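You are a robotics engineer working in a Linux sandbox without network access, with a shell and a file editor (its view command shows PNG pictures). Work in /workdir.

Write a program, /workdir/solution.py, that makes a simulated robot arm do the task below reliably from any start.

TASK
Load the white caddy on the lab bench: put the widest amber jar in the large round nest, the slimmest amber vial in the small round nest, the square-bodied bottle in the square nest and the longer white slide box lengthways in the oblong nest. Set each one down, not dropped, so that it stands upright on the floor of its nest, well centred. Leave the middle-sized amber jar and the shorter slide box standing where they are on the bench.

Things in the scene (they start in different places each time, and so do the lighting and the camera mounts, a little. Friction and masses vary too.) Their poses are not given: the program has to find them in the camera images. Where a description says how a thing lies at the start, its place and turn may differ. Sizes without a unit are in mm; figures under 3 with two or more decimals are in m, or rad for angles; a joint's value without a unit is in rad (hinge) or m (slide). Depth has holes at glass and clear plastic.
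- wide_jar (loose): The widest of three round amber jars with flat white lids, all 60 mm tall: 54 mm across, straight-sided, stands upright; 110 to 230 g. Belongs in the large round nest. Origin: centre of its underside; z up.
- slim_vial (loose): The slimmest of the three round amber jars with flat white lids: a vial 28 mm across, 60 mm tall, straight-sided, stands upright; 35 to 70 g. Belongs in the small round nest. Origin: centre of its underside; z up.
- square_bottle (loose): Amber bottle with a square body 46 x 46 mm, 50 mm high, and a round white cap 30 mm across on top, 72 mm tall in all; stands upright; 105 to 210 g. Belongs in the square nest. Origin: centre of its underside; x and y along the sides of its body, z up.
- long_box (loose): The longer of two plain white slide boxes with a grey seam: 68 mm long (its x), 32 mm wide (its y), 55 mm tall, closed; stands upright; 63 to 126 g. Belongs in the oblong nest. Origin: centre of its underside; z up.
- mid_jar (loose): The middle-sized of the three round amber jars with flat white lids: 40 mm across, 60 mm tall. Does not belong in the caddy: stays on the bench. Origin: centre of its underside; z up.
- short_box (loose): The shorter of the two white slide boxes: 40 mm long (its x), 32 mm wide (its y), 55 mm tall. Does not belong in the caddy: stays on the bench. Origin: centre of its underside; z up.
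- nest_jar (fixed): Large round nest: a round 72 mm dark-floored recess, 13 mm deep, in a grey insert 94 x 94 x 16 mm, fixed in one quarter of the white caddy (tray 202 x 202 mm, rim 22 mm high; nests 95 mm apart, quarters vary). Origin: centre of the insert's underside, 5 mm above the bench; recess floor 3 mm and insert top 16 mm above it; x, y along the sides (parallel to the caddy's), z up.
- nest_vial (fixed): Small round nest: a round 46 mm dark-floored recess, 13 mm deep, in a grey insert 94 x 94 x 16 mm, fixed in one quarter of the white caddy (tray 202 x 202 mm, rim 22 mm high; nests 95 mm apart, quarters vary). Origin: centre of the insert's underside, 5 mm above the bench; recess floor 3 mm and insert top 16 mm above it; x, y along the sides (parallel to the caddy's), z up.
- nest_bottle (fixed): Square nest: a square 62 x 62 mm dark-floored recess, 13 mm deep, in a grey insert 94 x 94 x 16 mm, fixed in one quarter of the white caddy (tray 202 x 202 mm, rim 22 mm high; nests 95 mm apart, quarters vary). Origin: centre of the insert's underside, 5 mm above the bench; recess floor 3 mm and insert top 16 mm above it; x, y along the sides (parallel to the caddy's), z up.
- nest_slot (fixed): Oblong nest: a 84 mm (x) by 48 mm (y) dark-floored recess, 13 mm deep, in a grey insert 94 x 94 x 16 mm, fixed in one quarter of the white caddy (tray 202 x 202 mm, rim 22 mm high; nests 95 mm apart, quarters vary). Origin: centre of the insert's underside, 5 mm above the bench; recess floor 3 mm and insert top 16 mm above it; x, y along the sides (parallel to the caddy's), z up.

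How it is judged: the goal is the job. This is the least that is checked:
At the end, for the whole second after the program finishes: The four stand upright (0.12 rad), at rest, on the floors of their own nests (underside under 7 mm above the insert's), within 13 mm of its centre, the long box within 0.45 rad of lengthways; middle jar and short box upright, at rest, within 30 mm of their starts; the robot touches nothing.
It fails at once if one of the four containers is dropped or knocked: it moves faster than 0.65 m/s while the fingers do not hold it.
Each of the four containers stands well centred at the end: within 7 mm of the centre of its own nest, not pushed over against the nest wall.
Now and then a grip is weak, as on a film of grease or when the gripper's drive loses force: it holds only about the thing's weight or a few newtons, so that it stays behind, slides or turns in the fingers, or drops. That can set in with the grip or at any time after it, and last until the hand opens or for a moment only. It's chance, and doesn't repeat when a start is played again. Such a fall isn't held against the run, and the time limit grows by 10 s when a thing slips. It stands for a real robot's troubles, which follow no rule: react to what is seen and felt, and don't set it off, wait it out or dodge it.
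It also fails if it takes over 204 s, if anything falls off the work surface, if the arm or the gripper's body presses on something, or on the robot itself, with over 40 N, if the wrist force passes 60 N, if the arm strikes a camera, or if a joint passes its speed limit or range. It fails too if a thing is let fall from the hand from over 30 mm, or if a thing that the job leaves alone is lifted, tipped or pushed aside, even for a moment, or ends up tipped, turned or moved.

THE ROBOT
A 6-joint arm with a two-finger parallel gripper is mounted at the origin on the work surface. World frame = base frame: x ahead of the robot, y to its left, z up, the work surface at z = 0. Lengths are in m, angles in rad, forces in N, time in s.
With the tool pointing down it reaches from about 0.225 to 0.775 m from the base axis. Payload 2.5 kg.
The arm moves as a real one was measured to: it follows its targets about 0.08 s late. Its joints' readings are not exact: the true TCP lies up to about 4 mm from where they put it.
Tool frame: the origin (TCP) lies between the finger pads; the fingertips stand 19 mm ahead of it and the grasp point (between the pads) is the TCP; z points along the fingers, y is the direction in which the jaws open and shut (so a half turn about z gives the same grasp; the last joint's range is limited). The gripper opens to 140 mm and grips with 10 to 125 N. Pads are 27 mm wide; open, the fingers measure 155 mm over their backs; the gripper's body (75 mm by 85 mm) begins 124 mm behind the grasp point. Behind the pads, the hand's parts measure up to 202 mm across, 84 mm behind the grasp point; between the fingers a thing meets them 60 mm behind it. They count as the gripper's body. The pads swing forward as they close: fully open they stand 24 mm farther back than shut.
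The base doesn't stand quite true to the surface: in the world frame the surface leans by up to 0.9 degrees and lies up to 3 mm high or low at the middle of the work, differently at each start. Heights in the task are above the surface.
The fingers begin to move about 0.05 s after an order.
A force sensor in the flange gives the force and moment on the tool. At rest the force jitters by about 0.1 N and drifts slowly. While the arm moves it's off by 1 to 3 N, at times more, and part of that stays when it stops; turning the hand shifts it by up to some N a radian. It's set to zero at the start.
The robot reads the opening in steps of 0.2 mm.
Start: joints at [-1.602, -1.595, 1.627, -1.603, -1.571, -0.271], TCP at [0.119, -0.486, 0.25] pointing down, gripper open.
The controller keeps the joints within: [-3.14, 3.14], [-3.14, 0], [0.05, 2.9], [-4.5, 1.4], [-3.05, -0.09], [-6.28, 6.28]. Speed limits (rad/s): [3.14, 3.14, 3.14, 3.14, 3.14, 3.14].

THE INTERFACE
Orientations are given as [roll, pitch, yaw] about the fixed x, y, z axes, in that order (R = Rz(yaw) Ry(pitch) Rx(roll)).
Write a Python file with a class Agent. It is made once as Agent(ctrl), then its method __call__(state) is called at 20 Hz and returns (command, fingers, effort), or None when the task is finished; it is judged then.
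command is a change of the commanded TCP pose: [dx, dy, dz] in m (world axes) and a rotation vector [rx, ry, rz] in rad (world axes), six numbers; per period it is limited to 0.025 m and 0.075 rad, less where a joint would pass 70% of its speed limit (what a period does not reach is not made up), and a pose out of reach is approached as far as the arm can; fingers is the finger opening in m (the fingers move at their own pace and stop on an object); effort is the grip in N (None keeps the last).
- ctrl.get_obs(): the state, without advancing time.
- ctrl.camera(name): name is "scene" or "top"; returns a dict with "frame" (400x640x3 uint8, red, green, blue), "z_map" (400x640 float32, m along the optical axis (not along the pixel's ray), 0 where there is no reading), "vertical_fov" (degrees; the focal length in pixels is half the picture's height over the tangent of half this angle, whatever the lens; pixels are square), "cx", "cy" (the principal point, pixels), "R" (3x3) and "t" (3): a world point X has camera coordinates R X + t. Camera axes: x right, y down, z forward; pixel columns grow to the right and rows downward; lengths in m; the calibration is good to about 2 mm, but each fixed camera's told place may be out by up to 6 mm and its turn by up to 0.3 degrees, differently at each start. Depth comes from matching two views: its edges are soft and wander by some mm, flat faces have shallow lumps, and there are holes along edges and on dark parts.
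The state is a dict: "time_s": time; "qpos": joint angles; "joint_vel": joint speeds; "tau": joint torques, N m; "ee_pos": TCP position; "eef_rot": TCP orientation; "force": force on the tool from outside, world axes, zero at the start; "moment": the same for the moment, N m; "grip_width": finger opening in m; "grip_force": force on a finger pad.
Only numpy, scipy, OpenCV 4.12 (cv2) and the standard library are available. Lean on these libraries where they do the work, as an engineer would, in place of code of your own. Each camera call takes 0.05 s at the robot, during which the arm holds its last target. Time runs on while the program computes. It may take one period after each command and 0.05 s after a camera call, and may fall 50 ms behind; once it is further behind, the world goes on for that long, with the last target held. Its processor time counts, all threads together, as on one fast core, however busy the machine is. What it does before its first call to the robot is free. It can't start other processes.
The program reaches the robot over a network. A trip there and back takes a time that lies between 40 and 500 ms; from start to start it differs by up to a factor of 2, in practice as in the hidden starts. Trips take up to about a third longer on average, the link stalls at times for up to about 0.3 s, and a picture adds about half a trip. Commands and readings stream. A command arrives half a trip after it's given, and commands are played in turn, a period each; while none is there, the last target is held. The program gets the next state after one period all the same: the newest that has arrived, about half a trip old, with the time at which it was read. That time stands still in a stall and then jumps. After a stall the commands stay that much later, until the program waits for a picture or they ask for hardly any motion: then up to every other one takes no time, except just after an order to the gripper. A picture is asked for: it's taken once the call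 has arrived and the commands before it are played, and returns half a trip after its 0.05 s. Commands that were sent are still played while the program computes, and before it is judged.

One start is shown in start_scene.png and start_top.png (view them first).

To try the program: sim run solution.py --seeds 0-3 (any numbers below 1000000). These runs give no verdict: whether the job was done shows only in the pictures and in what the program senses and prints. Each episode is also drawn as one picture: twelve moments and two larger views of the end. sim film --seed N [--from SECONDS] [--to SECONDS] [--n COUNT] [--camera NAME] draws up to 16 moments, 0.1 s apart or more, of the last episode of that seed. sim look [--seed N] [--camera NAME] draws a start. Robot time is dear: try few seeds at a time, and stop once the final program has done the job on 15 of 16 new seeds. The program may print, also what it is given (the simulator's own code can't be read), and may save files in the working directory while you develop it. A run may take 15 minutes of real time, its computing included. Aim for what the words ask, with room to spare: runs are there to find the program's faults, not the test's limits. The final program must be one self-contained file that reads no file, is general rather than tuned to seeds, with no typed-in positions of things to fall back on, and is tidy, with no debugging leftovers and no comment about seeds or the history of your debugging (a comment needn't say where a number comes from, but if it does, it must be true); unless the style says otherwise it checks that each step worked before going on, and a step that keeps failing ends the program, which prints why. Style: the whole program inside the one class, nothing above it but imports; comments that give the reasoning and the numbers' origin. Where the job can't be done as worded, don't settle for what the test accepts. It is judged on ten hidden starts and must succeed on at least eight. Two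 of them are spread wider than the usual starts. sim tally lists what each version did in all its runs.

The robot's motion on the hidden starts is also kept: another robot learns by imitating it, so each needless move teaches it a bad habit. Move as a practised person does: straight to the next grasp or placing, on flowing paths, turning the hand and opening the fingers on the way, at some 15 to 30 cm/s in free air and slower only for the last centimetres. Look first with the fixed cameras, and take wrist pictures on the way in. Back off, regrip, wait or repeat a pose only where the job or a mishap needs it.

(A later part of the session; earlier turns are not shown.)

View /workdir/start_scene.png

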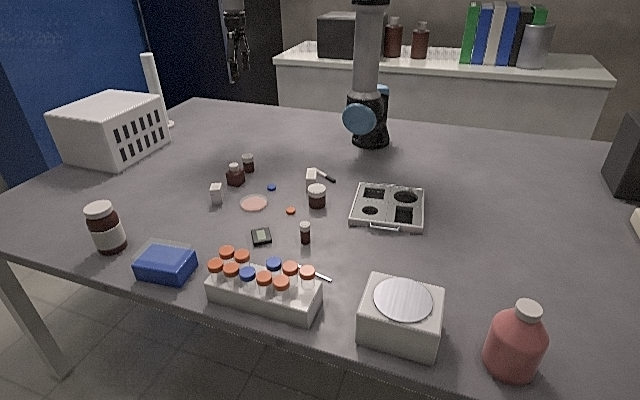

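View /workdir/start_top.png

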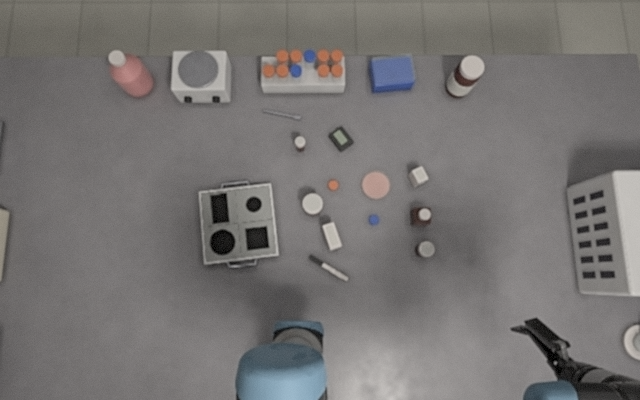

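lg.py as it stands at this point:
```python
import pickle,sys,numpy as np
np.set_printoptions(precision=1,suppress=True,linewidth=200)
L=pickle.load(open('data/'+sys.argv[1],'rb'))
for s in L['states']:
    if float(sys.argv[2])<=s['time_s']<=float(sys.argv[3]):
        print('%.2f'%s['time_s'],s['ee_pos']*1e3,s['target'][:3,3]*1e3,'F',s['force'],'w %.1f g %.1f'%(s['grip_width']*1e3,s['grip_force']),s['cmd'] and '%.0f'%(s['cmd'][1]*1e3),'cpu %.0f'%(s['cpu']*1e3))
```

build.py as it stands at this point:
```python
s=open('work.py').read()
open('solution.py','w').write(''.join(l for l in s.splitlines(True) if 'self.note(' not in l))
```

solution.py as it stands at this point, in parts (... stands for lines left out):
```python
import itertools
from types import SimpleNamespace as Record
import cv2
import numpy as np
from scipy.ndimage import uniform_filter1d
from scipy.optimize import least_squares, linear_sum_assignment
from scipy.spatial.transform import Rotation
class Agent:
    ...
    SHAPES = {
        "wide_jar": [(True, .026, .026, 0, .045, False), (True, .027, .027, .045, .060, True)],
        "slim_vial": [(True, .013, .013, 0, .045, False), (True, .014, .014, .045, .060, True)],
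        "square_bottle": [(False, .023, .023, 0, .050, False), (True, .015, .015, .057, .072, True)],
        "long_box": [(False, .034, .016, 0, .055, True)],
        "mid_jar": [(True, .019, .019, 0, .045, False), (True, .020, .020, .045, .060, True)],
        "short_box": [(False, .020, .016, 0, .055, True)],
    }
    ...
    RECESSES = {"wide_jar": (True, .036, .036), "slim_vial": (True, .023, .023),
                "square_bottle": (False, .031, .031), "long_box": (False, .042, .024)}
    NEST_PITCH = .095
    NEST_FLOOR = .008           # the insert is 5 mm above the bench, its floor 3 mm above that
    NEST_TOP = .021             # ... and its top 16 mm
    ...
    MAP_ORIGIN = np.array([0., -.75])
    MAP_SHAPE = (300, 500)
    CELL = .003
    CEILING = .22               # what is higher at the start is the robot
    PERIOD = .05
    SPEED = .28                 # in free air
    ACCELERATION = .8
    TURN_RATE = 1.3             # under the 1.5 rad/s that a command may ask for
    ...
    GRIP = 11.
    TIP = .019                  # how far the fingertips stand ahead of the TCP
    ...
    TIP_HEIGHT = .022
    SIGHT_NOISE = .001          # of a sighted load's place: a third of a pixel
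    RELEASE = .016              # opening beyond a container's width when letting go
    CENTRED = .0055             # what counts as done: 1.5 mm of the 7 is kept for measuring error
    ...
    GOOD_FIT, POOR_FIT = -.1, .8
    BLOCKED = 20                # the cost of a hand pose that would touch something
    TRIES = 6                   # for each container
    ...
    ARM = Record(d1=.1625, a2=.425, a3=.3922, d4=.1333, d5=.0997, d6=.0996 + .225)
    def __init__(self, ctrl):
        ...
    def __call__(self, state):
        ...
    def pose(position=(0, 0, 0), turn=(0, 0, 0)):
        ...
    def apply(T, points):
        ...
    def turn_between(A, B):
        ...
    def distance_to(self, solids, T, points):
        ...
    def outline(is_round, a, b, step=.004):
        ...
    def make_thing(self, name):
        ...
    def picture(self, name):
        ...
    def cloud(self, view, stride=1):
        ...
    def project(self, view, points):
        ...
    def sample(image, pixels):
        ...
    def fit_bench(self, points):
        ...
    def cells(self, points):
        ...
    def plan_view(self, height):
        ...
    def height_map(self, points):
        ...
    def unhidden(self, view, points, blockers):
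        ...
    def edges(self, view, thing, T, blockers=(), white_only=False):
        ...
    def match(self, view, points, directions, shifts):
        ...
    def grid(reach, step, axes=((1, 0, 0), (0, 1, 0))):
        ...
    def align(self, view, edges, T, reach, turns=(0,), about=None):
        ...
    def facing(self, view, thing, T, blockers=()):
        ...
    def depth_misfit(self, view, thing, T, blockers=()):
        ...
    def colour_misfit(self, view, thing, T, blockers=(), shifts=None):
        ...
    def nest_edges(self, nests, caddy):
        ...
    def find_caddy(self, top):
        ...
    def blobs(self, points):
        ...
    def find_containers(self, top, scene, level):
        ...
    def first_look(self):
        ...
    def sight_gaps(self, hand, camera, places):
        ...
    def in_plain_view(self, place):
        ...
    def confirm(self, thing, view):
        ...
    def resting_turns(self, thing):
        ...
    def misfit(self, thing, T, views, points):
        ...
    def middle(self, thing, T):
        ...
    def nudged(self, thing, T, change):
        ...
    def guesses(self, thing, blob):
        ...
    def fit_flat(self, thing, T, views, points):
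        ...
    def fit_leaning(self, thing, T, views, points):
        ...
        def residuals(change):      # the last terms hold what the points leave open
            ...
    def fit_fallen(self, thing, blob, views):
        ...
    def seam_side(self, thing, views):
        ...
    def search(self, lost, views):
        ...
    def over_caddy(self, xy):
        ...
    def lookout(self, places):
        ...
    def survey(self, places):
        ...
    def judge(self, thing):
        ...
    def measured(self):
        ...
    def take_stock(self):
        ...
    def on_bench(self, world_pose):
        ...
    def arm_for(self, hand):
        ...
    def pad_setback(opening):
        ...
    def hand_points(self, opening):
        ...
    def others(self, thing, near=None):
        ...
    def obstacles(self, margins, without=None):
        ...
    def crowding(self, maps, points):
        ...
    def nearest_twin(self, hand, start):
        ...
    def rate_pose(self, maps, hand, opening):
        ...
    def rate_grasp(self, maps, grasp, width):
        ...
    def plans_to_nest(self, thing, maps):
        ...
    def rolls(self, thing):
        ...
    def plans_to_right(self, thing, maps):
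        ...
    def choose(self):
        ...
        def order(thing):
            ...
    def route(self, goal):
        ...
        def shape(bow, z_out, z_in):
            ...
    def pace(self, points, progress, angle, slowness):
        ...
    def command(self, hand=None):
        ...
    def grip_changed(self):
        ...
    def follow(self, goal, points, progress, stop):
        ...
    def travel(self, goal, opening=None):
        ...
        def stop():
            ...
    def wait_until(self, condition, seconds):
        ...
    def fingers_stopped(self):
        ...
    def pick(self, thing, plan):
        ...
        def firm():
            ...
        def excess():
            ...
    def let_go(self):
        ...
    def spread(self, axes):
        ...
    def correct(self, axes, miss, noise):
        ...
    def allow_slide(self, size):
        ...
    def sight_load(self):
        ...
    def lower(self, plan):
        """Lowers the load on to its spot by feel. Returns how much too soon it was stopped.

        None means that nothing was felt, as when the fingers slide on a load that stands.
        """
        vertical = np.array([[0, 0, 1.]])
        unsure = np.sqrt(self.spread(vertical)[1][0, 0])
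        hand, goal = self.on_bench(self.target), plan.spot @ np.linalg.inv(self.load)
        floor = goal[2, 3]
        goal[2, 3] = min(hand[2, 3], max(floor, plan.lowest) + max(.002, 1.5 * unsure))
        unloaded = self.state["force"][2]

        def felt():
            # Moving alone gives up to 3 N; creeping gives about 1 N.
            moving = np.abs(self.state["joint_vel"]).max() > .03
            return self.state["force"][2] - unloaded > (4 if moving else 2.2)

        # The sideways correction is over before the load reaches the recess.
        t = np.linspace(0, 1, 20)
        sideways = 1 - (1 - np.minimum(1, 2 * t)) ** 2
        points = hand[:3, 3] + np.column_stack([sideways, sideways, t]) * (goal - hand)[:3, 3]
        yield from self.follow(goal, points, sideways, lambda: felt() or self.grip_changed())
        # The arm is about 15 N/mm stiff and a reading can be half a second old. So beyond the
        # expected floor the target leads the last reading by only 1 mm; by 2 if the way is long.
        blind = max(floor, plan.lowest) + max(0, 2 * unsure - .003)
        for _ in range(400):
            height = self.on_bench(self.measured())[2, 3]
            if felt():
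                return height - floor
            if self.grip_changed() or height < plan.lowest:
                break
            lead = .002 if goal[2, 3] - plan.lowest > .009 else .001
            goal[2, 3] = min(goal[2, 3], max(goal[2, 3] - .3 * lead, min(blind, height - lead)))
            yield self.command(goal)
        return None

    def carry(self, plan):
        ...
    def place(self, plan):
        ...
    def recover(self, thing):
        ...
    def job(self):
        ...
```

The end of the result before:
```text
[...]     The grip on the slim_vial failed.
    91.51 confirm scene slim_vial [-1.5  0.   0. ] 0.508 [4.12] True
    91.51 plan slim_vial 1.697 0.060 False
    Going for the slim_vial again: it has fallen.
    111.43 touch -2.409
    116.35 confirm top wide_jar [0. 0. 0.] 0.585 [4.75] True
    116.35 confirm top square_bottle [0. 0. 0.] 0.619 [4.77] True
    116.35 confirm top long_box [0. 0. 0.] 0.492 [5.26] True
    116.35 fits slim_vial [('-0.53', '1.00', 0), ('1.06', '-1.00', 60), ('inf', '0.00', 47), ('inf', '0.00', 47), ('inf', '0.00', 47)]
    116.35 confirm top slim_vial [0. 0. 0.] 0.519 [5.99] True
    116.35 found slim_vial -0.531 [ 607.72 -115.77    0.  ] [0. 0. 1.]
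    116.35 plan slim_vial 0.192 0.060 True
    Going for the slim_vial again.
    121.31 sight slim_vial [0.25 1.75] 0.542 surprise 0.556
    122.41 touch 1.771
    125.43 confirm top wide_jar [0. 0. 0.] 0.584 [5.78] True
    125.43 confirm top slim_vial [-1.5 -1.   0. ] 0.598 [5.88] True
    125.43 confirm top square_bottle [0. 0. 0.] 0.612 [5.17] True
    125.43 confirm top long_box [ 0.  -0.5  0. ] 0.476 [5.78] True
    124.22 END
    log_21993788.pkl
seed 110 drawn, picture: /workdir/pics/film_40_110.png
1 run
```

```bash
cd /workdir; python3 lg.py log_21993788.pkl 64 82.3 | awk 'NR%16==0' | cut -c1-100; echo; python3 lg.py log_21993788.pkl 95 112 | awk 'NR%16==0' | cut -c1-100
```

```text
64.79 [ 644.7 -111.9   34. ] [ 644.3 -111.7   33. ] F [-8.4  0.2 -0.5] w 26.9 g 12.8 0 cpu 0
65.62 [ 644.7 -111.9   33.6] [ 644.3 -111.7   32.6] F [-8.4  0.2 -0.5] w 26.9 g 12.8 0 cpu 2
66.42 [ 644.7 -111.9   33. ] [ 644.3 -111.7   32. ] F [-8.4  0.4 -0.5] w 26.9 g 12.8 0 cpu 0
67.21 [ 644.7 -111.9   32.6] [ 644.3 -111.7   31.5] F [-8.1  0.3 -0.6] w 26.9 g 12.8 0 cpu 0
67.99 [ 644.7 -111.9   32. ] [ 644.3 -111.7   31. ] F [-8.1  0.5 -0.6] w 26.9 g 12.8 0 cpu 0
68.79 [ 644.7 -111.9   31.5] [ 644.3 -111.7   30.5] F [-8.2  1.1 -0.5] w 26.9 g 12.8 0 cpu 0
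69.58 [ 644.7 -111.9   31. ] [ 644.3 -111.7   30. ] F [-7.9  1.  -0.8] w 26.9 g 12.8 0 cpu 1
70.39 [ 644.8 -111.9   30.8] [ 644.3 -111.7   29.8] F [-8.2  0.7  0.9] w 26.9 g 13.0 0 cpu 0
71.22 [ 644.9 -111.9   30.6] [ 644.3 -111.7   29.6] F [-8.2  0.8  1.1] w 26.9 g 13.0 0 cpu 0
71.96 [ 644.9 -111.9   30.4] [ 644.3 -111.7   29.4] F [-8.1  1.2  1. ] w 26.9 g 13.1 0 cpu 1
72.79 [ 644.9 -111.9   30.2] [ 644.3 -111.7   29.2] F [-8.   0.9  1. ] w 26.9 g 13.1 0 cpu 0
73.62 [ 644.9 -111.9   30.1] [ 644.4 -111.7   29.1] F [-8.3  1.   1. ] w 26.9 g 13.2 0 cpu 0
74.40 [ 644.9 -111.9   29.9] [ 644.4 -111.7   28.9] F [-8.1  1.4  1. ] w 26.9 g 13.2 0 cpu 0
75.18 [ 644.9 -111.9   29.7] [ 644.4 -111.7   28.7] F [-8.2  1.   0.8] w 26.9 g 13.3 0 cpu 0
76.00 [ 644.9 -111.9   29.5] [ 644.4 -111.7   28.5] F [-8.1  1.2  1. ] w 26.9 g 13.3 0 cpu 1
76.79 [ 644.9 -111.9   29.4] [ 644.4 -111.7   28.4] F [-8.3  1.   1.2] w 26.9 g 13.4 0 cpu 0
77.60 [ 644.9 -111.9   29.2] [ 644.4 -111.7   28.2] F [-7.9  1.2  1.2] w 26.9 g 13.4 0 cpu 0
78.42 [ 644.9 -111.9   29. ] [ 644.4 -111.7   28. ] F [-8.   1.2  1.1] w 26.9 g 13.4 0 cpu 0
79.21 [ 644.9 -111.9   28.8] [ 644.4 -111.7   27.8] F [-8.1  1.1  1.3] w 26.9 g 13.5 0 cpu 4
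79.97 [ 644.9 -111.9   28.7] [ 644.4 -111.7   27.6] F [-7.8  1.3  1.2] w 26.9 g 13.5 0 cpu 0
80.80 [ 644.9 -111.9   28.5] [ 644.4 -111.7   27.5] F [-8.   1.3  1.4] w 26.9 g 13.6 0 cpu 0
81.62 [ 644.9 -111.9   28.3] [ 644.4 -111.7   27.3] F [-7.9  1.2  1.7] w 26.9 g 13.6 0 cpu 3

95.75 [ 620.9 -117.9  103.7] [ 611.3 -119.2   96.9] F [-7.7  0.8 -2.3] w 27.1 g 12.4 0 cpu 0
96.57 [ 607.8 -120.1   93.8] [ 597.1 -121.7   75. ] F [-5.6  0.2 -4.9] w 27.1 g 12.5 0 cpu 2
97.34 [ 597.2 -122.    71.1] [ 597.1 -121.7   45.5] F [-4.6 -0.  -5.2] w 27.1 g 12.5 0 cpu 0
98.13 [ 597.5 -121.9   44.7] [ 597.1 -121.7   42.7] F [-4.7  0.4 -5.1] w 27.1 g 12.5 0 cpu 0
98.91 [ 597.5 -121.9   43.4] [ 597.1 -121.7   41.3] F [-4.8  0.5 -4.4] w 27.1 g 12.5 0 cpu 0
99.72 [ 597.5 -121.9   41. ] [ 597.2 -121.7   39. ] F [-4.8  0.5 -4.2] w 27.1 g 12.5 0 cpu 0
100.55 [ 597.6 -121.9   39.2] [ 597.2 -121.7   38.2] F [-4.5  0.1 -4.3] w 27.1 g 12.5 0 cpu 1
101.35 [ 597.6 -121.9   38.7] [ 597.2 -121.7   37.7] F [-4.3  0.4 -4.3] w 27.1 g 12.5 0 cpu 0
102.14 [ 597.6 -121.9   38. ] [ 597.2 -121.7   37. ] F [-4.5  0.4 -3.7] w 27.1 g 12.5 0 cpu 0
102.88 [ 597.6 -121.9   37.6] [ 597.2 -121.7   36.6] F [-4.3  0.4 -4.4] w 27.1 g 12.5 0 cpu 0
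103.73 [ 597.6 -121.9   37. ] [ 597.2 -121.7   36. ] F [-4.5  0.6 -4.2] w 27.1 g 12.5 0 cpu 0
104.54 [ 597.6 -121.9   36.4] [ 597.2 -121.7   35.4] F [-4.4  0.  -4.1] w 27.1 g 12.5 0 cpu 0
105.35 [ 597.6 -121.9   35.9] [ 597.2 -121.7   34.9] F [-4.1  0.1 -4.2] w 27.1 g 12.5 0 cpu 0
106.12 [ 597.6 -121.9   35.3] [ 597.2 -121.7   34.3] F [-4.2  0.2 -4.3] w 27.1 g 12.5 0 cpu 1
106.95 [ 597.6 -121.9   34.9] [ 597.2 -121.7   33.9] F [-4.1  0.1 -4.1] w 27.1 g 12.5 0 cpu 1
107.75 [ 597.6 -121.9   34.3] [ 597.2 -121.7   33.3] F [-4.  -0.2 -4.5] w 27.1 g 12.5 0 cpu 0
108.57 [ 597.6 -121.9   33.7] [ 597.2 -121.7   32.7] F [-4.2  0.2 -4.7] w 27.1 g 12.5 0 cpu 0
109.34 [ 597.6 -121.9   33.2] [ 597.2 -121.7   32.2] F [-4.   0.3 -5.1] w 27.1 g 12.5 0 cpu 0
110.17 [ 597.6 -121.9   32.6] [ 597.3 -121.7   31.6] F [-4.3  0.4 -5.1] w 27.1 g 12.5 0 cpu 0
110.96 [ 597.7 -121.9   32.1] [ 597.3 -121.7   31.1] F [-4.3  0.1 -4.3] w 27.1 g 12.5 0 cpu 0
111.72 [ 597.8 -121.9   32. ] [ 597.2 -121.7   32. ] F [-4.9 -0.  -2.1] w 27.1 g 12.5 43 cpu 0
```

```bash
cd /workdir; python3 - <<'E'
s=open('work.py').read()
def between(a,b,new):
    global s
    i=s.index(a);j=s.index(b,i);s=s[:i]+new+s[j:]
between("        # The arm is about 15 N/mm stiff","        blind =",'''        # The arm is about 15 N/mm stiff and a reading can be half a second old. So it creeps at
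        # 6 mm/s only down to the expected floor, or to 1 mm below the last reading. Past that it
        # goes on at 2 mm/s, as joint friction can take up the 1 mm, but never leads by over 2.5.
''')
between("            lead = .002 if","            yield self.command(goal)",'''            brisk = max(goal[2, 3] - .0003, min(blind, height - .001))
            slow = max(goal[2, 3] - .0001, height - .0025)
            goal[2, 3] = min(goal[2, 3], brisk, slow)
''')
open('work.py','w').write(s)
E
python3 build.py; sed -n '/def lower/,/def carry/p' solution.py; sim run solution.py --seeds 200-203 | grep -v drawn; sim run solution.py --seeds 204-207 | grep -v drawn
```

```text
    def lower(self, plan):
        """Lowers the load on to its spot by feel. Returns how much too soon it was stopped.

        None means that nothing was felt, as when the fingers slide on a load that stands.
        """
        vertical = np.array([[0, 0, 1.]])
        unsure = np.sqrt(self.spread(vertical)[1][0, 0])
        hand, goal = self.on_bench(self.target), plan.spot @ np.linalg.inv(self.load)
        floor = goal[2, 3]
        goal[2, 3] = min(hand[2, 3], max(floor, plan.lowest) + max(.002, 1.5 * unsure))
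        unloaded = self.state["force"][2]

        def felt():
            # Moving alone gives up to 3 N; creeping gives about 1 N.
            moving = np.abs(self.state["joint_vel"]).max() > .03
            return self.state["force"][2] - unloaded > (4 if moving else 2.2)

        # The sideways correction is over before the load reaches the recess.
        t = np.linspace(0, 1, 20)
        sideways = 1 - (1 - np.minimum(1, 2 * t)) ** 2
        points = hand[:3, 3] + np.column_stack([sideways, sideways, t]) * (goal - hand)[:3, 3]
        yield from self.follow(goal, points, sideways, lambda: felt() or self.grip_changed())
        # The arm is about 15 N/mm stiff and a reading can be half a second old. So it creeps at
        # 6 mm/s only down to the expected floor, or to 1 mm below the last reading. Past that it
        # goes on at 2 mm/s, as joint friction can take up the 1 mm, but never leads by over 2.5.
        blind = max(floor, plan.lowest) + max(0, 2 * unsure - .003)
        for _ in range(400):
            height = self.on_bench(self.measured())[2, 3]
            if felt():
                return height - floor
            if self.grip_changed() or height < plan.lowest:
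                break
            brisk = max(goal[2, 3] - .0003, min(blind, height - .001))
            slow = max(goal[2, 3] - .0001, height - .0025)
            goal[2, 3] = min(goal[2, 3], brisk, slow)
            yield self.command(goal)
        return None

    def carry(self, plan):
seed 200: ran (38.71 s, 0.21 s of it while the program computed)
  peaks (forces smoothed over 0.04 s; joint_speed as a share of its limit): {'wrist_N': 40.13, 'joint_speed': 0.43}
  printed:
    Caddy loaded. Seen off centre by: wide_jar 3.4 mm, slim_vial 5.1 mm, square_bottle 1.6 mm, long_box 0.7 mm
seed 201: ran (39.59 s, 0.23 s of it while the program computed)
  peaks (forces smoothed over 0.04 s; joint_speed as a share of its limit): {'wrist_N': 21.7, 'joint_speed': 0.22}
  printed:
    Caddy loaded. Seen off centre by: wide_jar 1.1 mm, slim_vial 2.2 mm, square_bottle 1.5 mm, long_box 1.6 mm
seed 202: ran (37.78 s, 0.29 s of it while the program computed)
  peaks (forces smoothed over 0.04 s; joint_speed as a share of its limit): {'wrist_N': 28.99, 'joint_speed': 0.41}
  printed:
    The grip on the wide_jar failed.
    Going for the wide_jar again.
    Caddy loaded. Seen off centre by: wide_jar 2.1 mm, slim_vial 1.6 mm, square_bottle 2.2 mm, long_box 3.5 mm
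seed 203: ran (43.08 s, 0.29 s of it while the program computed)
  peaks (forces smoothed over 0.04 s; joint_speed as a share of its limit): {'wrist_N': 18.96, 'joint_speed': 0.26}
  printed:
    Caddy loaded. Seen off centre by: wide_jar 3.6 mm, slim_vial 2.2 mm, square_bottle 2.1 mm, long_box 1.1 mm
4 run
seed 204: ran (41.61 s, 0.24 s of it while the program computed)
  peaks (forces smoothed over 0.04 s; joint_speed as a share of its limit): {'wrist_N': 18.11, 'joint_speed': 0.42}
  printed:
    The grip on the square_bottle failed.
    Going for the square_bottle again.
    Caddy loaded. Seen off centre by: wide_jar 1.8 mm, slim_vial 1.0 mm, square_bottle 1.0 mm, long_box 2.8 mm
seed 205: ran (34.68 s, 0.23 s of it while the program computed)
  peaks (forces smoothed over 0.04 s; joint_speed as a share of its limit): {'wrist_N': 17.37, 'joint_speed': 0.42}
  printed:
    Caddy loaded. Seen off centre by: wide_jar 1.1 mm, slim_vial 1.1 mm, square_bottle 1.5 mm, long_box 2.2 mm
seed 206: ran (34.53 s, 0.26 s of it while the program computed)
  peaks (forces smoothed over 0.04 s; joint_speed as a share of its limit): {'wrist_N': 22.14, 'joint_speed': 0.38}
  printed:
    Caddy loaded. Seen off centre by: wide_jar 1.1 mm, slim_vial 1.6 mm, square_bottle 0.0 mm, long_box 2.9 mm
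seed 207: ran (38.88 s, 0.28 s of it while the program computed)
  peaks (forces smoothed over 0.04 s; joint_speed as a share of its limit): {'wrist_N': 30.21, 'joint_speed': 0.21}
  printed:
    Caddy loaded. Seen off centre by: wide_jar 4.5 mm, slim_vial 2.5 mm, square_bottle 2.5 mm, long_box 1.8 mm
4 run
```

```bash
cd /workdir; sim run solution.py --seeds 208-211 | grep -v drawn; sim run solution.py --seeds 212-215 | grep -v drawn
python3 - <<'E'
import cv2,glob,numpy as np
T=[]
for s in range(200,216):
    im=cv2.imread(glob.glob(f'pics/film_*_{s}.png')[0])
    a=cv2.resize(im[55:175,50:250],(480,288),interpolation=cv2.INTER_CUBIC);b=cv2.resize(im[785:1025,700:1100],(480,288),interpolation=cv2.INTER_CUBIC)
    cv2.putText(a,str(s),(5,20),0,.7,(0,255,255),2);T.append(np.hstack([a,b]))
for k,n in ((0,'a'),(8,'b')):cv2.imwrite(n+'.png',np.vstack([np.hstack(T[k+i:k+i+2]) for i in range(0,8,2)]))
E
sim tally
```

View /workdir/a.png

View /workdir/b.png

```text
seed 208: ran (42.87 s, 0.26 s of it while the program computed)
  peaks (forces smoothed over 0.04 s; joint_speed as a share of its limit): {'wrist_N': 12.82, 'joint_speed': 0.4}
  printed:
    Caddy loaded. Seen off centre by: wide_jar 1.4 mm, slim_vial 1.1 mm, square_bottle 0.5 mm, long_box 4.7 mm
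seed 209: ran (41.52 s, 0.28 s of it while the program computed)
  peaks (forces smoothed over 0.04 s; joint_speed as a share of its limit): {'wrist_N': 28.0, 'joint_speed': 0.28}
  printed:
    The grip on the wide_jar failed.
    Going for the wide_jar again.
    Caddy loaded. Seen off centre by: wide_jar 4.0 mm, slim_vial 0.5 mm, square_bottle 1.1 mm, long_box 1.1 mm
seed 210: ran (36.35 s, 0.34 s of it while the program computed)
  peaks (forces smoothed over 0.04 s; joint_speed as a share of its limit): {'wrist_N': 28.69, 'joint_speed': 0.27}
  printed:
    Caddy loaded. Seen off centre by: wide_jar 3.0 mm, slim_vial 4.7 mm, square_bottle 1.0 mm, long_box 3.2 mm
seed 211: ran (34.01 s, 0.34 s of it while the program computed)
  peaks (forces smoothed over 0.04 s; joint_speed as a share of its limit): {'wrist_N': 32.97, 'joint_speed': 0.29}
  printed:
    Caddy loaded. Seen off centre by: wide_jar 1.6 mm, slim_vial 2.0 mm, square_bottle 0.7 mm, long_box 2.9 mm
4 run
seed 212: ran (36.68 s, 0.21 s of it while the program computed)
  peaks (forces smoothed over 0.04 s; joint_speed as a share of its limit): {'wrist_N': 21.29, 'joint_speed': 0.22}
  printed:
    Caddy loaded. Seen off centre by: wide_jar 1.1 mm, slim_vial 1.0 mm, square_bottle 0.0 mm, long_box 2.1 mm
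seed 213: ran (44.45 s, 0.37 s of it while the program computed)
  peaks (forces smoothed over 0.04 s; joint_speed as a share of its limit): {'wrist_N': 17.82, 'joint_speed': 0.39}
  printed:
    The grip on the square_bottle failed.
    Going for the square_bottle again.
    The grip on the wide_jar failed.
    Going for the wide_jar again.
    Caddy loaded. Seen off centre by: wide_jar 2.2 mm, slim_vial 1.6 mm, square_bottle 2.1 mm, long_box 4.0 mm
seed 214: ran (37.55 s, 0.23 s of it while the program computed)
  peaks (forces smoothed over 0.04 s; joint_speed as a share of its limit): {'wrist_N': 24.66, 'joint_speed': 0.42}
  printed:
    Caddy loaded. Seen off centre by: wide_jar 1.1 mm, slim_vial 1.4 mm, square_bottle 1.4 mm, long_box 1.5 mm
seed 215: ran (33.99 s, 0.2 s of it while the program computed)
  peaks (forces smoothed over 0.04 s; joint_speed as a share of its limit): {'wrist_N': 24.24, 'joint_speed': 0.34}
  printed:
    Caddy loaded. Seen off centre by: wide_jar 1.4 mm, slim_vial 0.5 mm, square_bottle 1.4 mm, long_box 0.7 mm
4 run
version 1, cap.py: 6 runs, on seeds 0-5; peak wrist force 0 N, highest fall 0 mm, largest shift of a thing to be left alone 0 mm
version 2, dev.py: 2 runs, on seeds 0-1; peak wrist force 42 N, highest fall 0 mm, largest shift of a thing to be left alone 0 mm
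version 3, dev.py: 4 runs, on seeds 2-5; peak wrist force 35 N, highest fall 0 mm, largest shift of a thing to be left alone 0 mm
version 4, dev.py: 1 runs, on seeds 6; peak wrist force 28 N, highest fall 3 mm, largest shift of a thing to be left alone 0 mm
version 5, dev2.py: 1 runs, on seeds 7; peak wrist force 20 N, highest fall 10 mm, largest shift of a thing to be left alone 0 mm
version 6, dev.py: 4 runs, on seeds 8-11; peak wrist force 25 N, highest fall 0 mm, largest shift of a thing to be left alone 0 mm
version 7, dev2.py: 1 runs, on seeds 12; peak wrist force 18 N, highest fall 5 mm, largest shift of a thing to be left alone 2 mm
version 8, dev.py: 4 runs, on seeds 13-16; peak wrist force 23 N, highest fall 4 mm, largest shift of a thing to be left alone 0 mm
version 9, solution.py: 16 runs, on seeds 100-115; peak wrist force 30 N, highest fall 0 mm, largest shift of a thing to be left alone 0 mm
version 10, dev2.py: 1 runs, on seeds 110; peak wrist force 27 N, highest fall 4 mm, largest shift of a thing to be left alone 0 mm
version 11, solution.py as it stands: 16 runs, on seeds 200-215; peak wrist force 40 N, highest fall 0 mm, largest shift of a thing to be left alone 0 mm
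```

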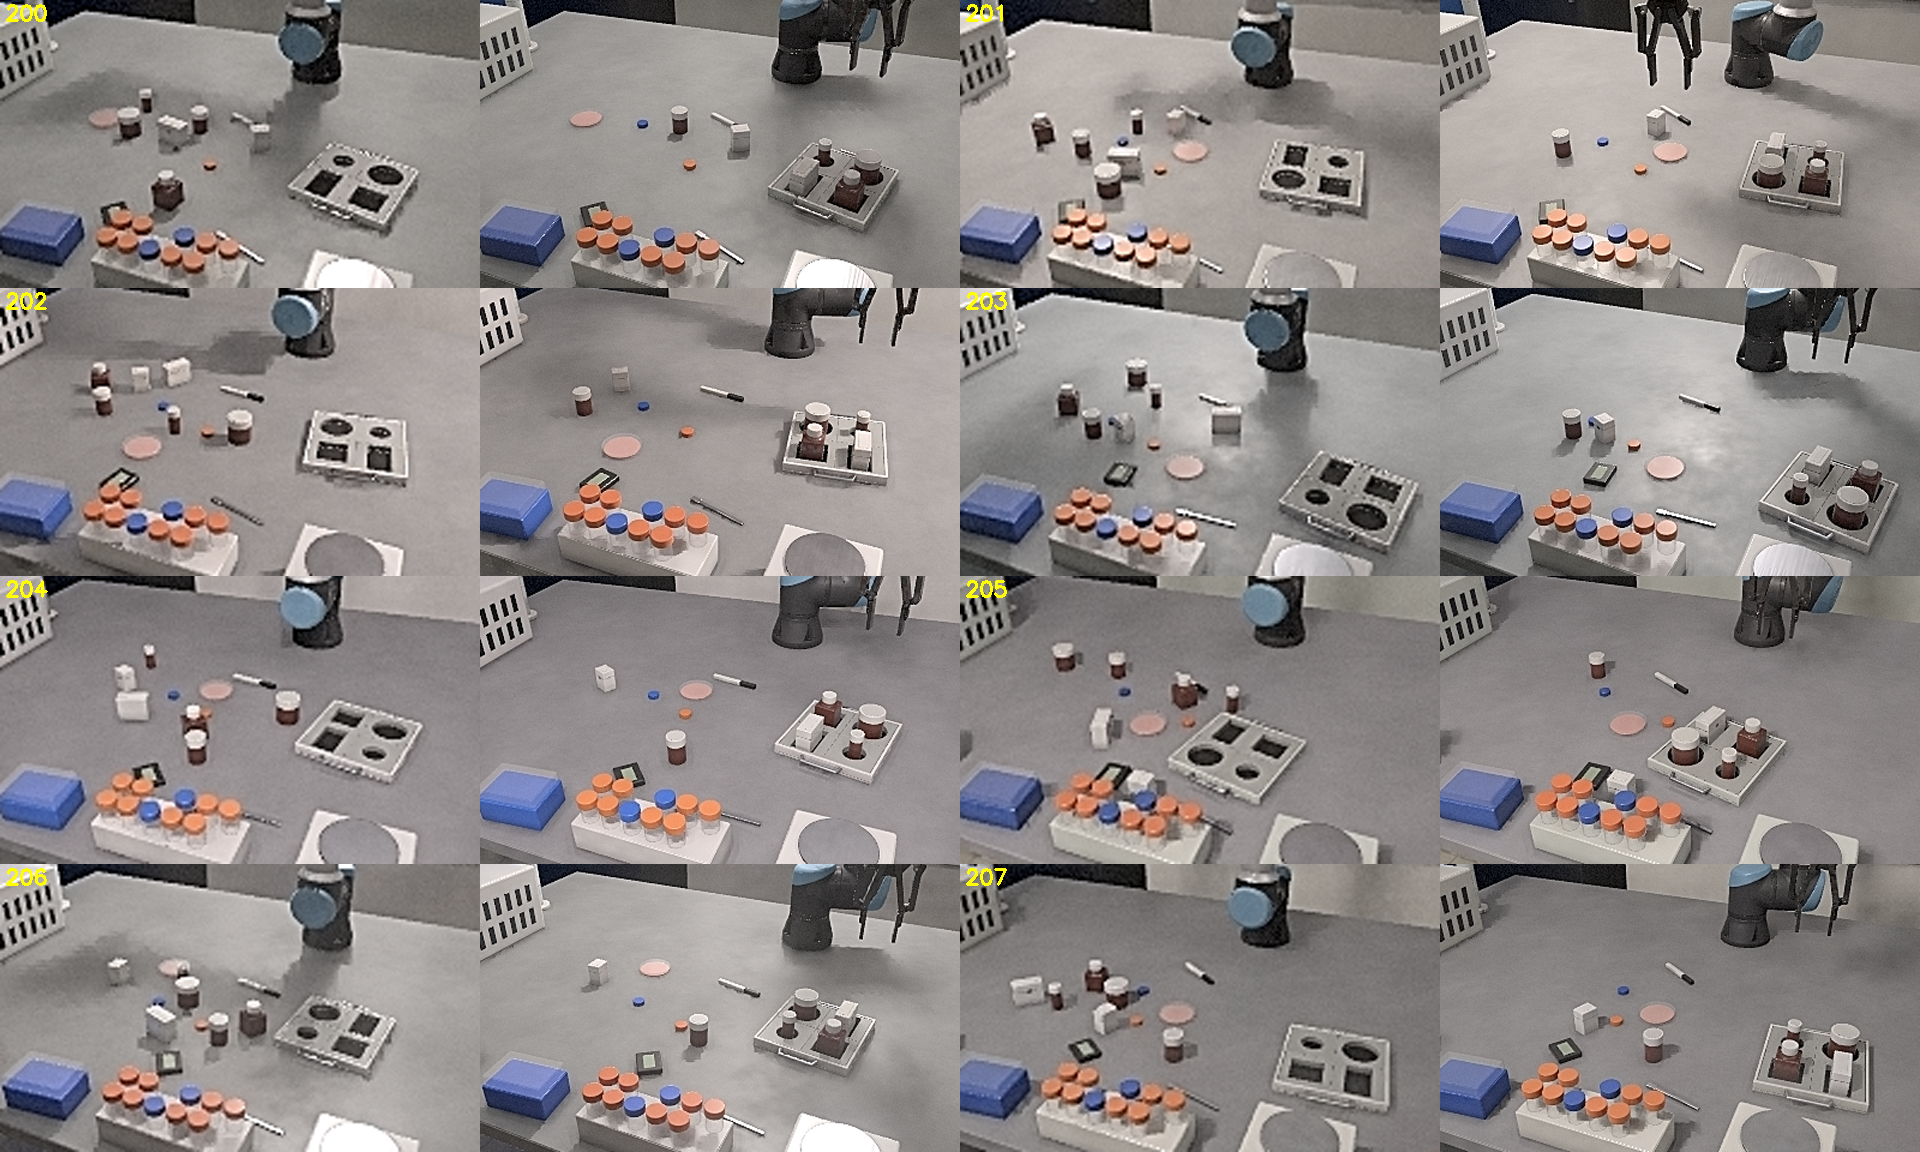

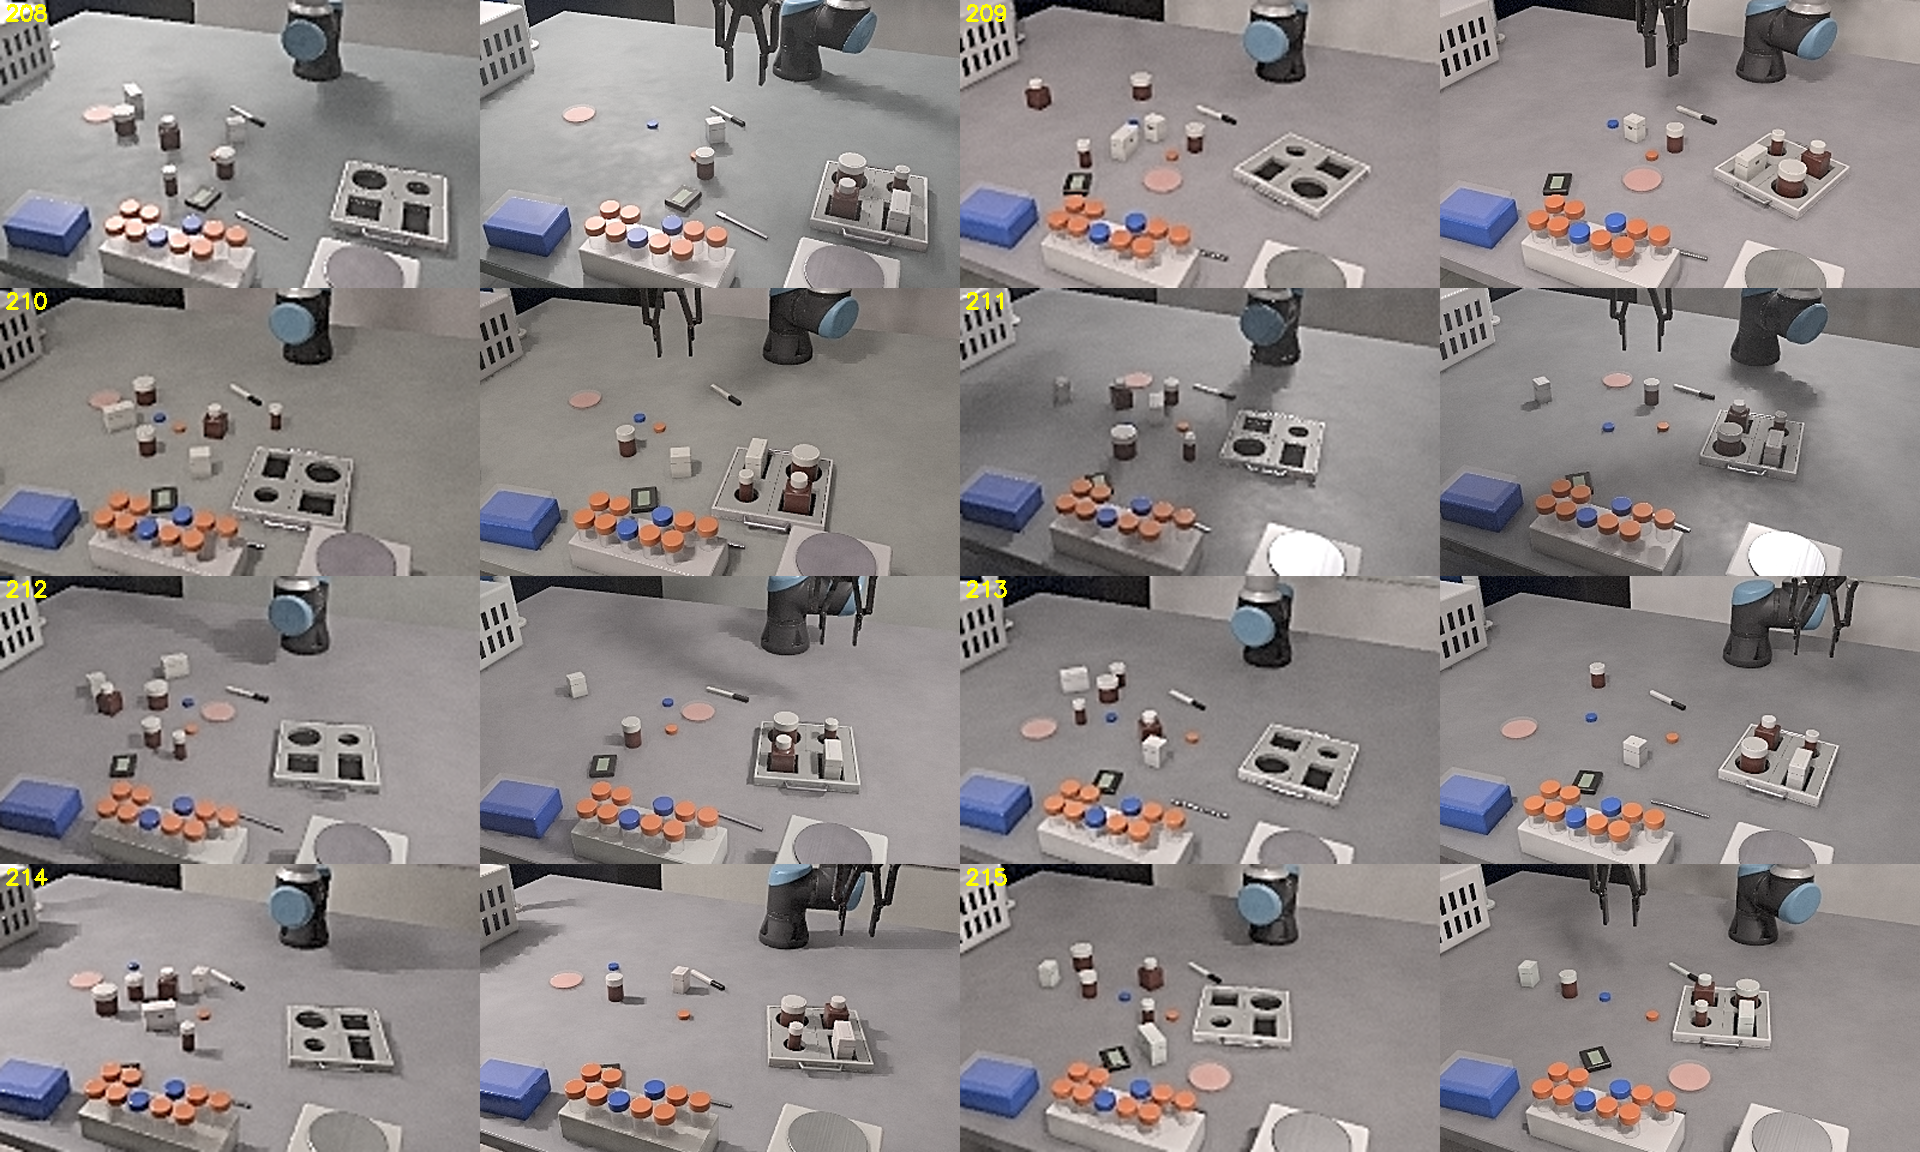

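```bash
cd /workdir; python3 - <<'E'
import ast
s=open('solution.py').read()
n=s.replace("as joint friction can take up the 1 mm, but never leads by over 2.5.","as tracking error can eat most of the 1 mm, but leads by 2.5 at most.")
assert n!=s and ast.dump(ast.parse(n))==ast.dump(ast.parse(s))
open('solution.py','w').write(n)
print([type(x).__name__ for x in ast.parse(n).body])
E
grep -nE "open\(|pickle|seed|self\.note" solution.py; rm -rf data
```

```text
['Import', 'ImportFrom', 'Import', 'Import', 'ImportFrom', 'ImportFrom', 'ImportFrom', 'ClassDef']
```

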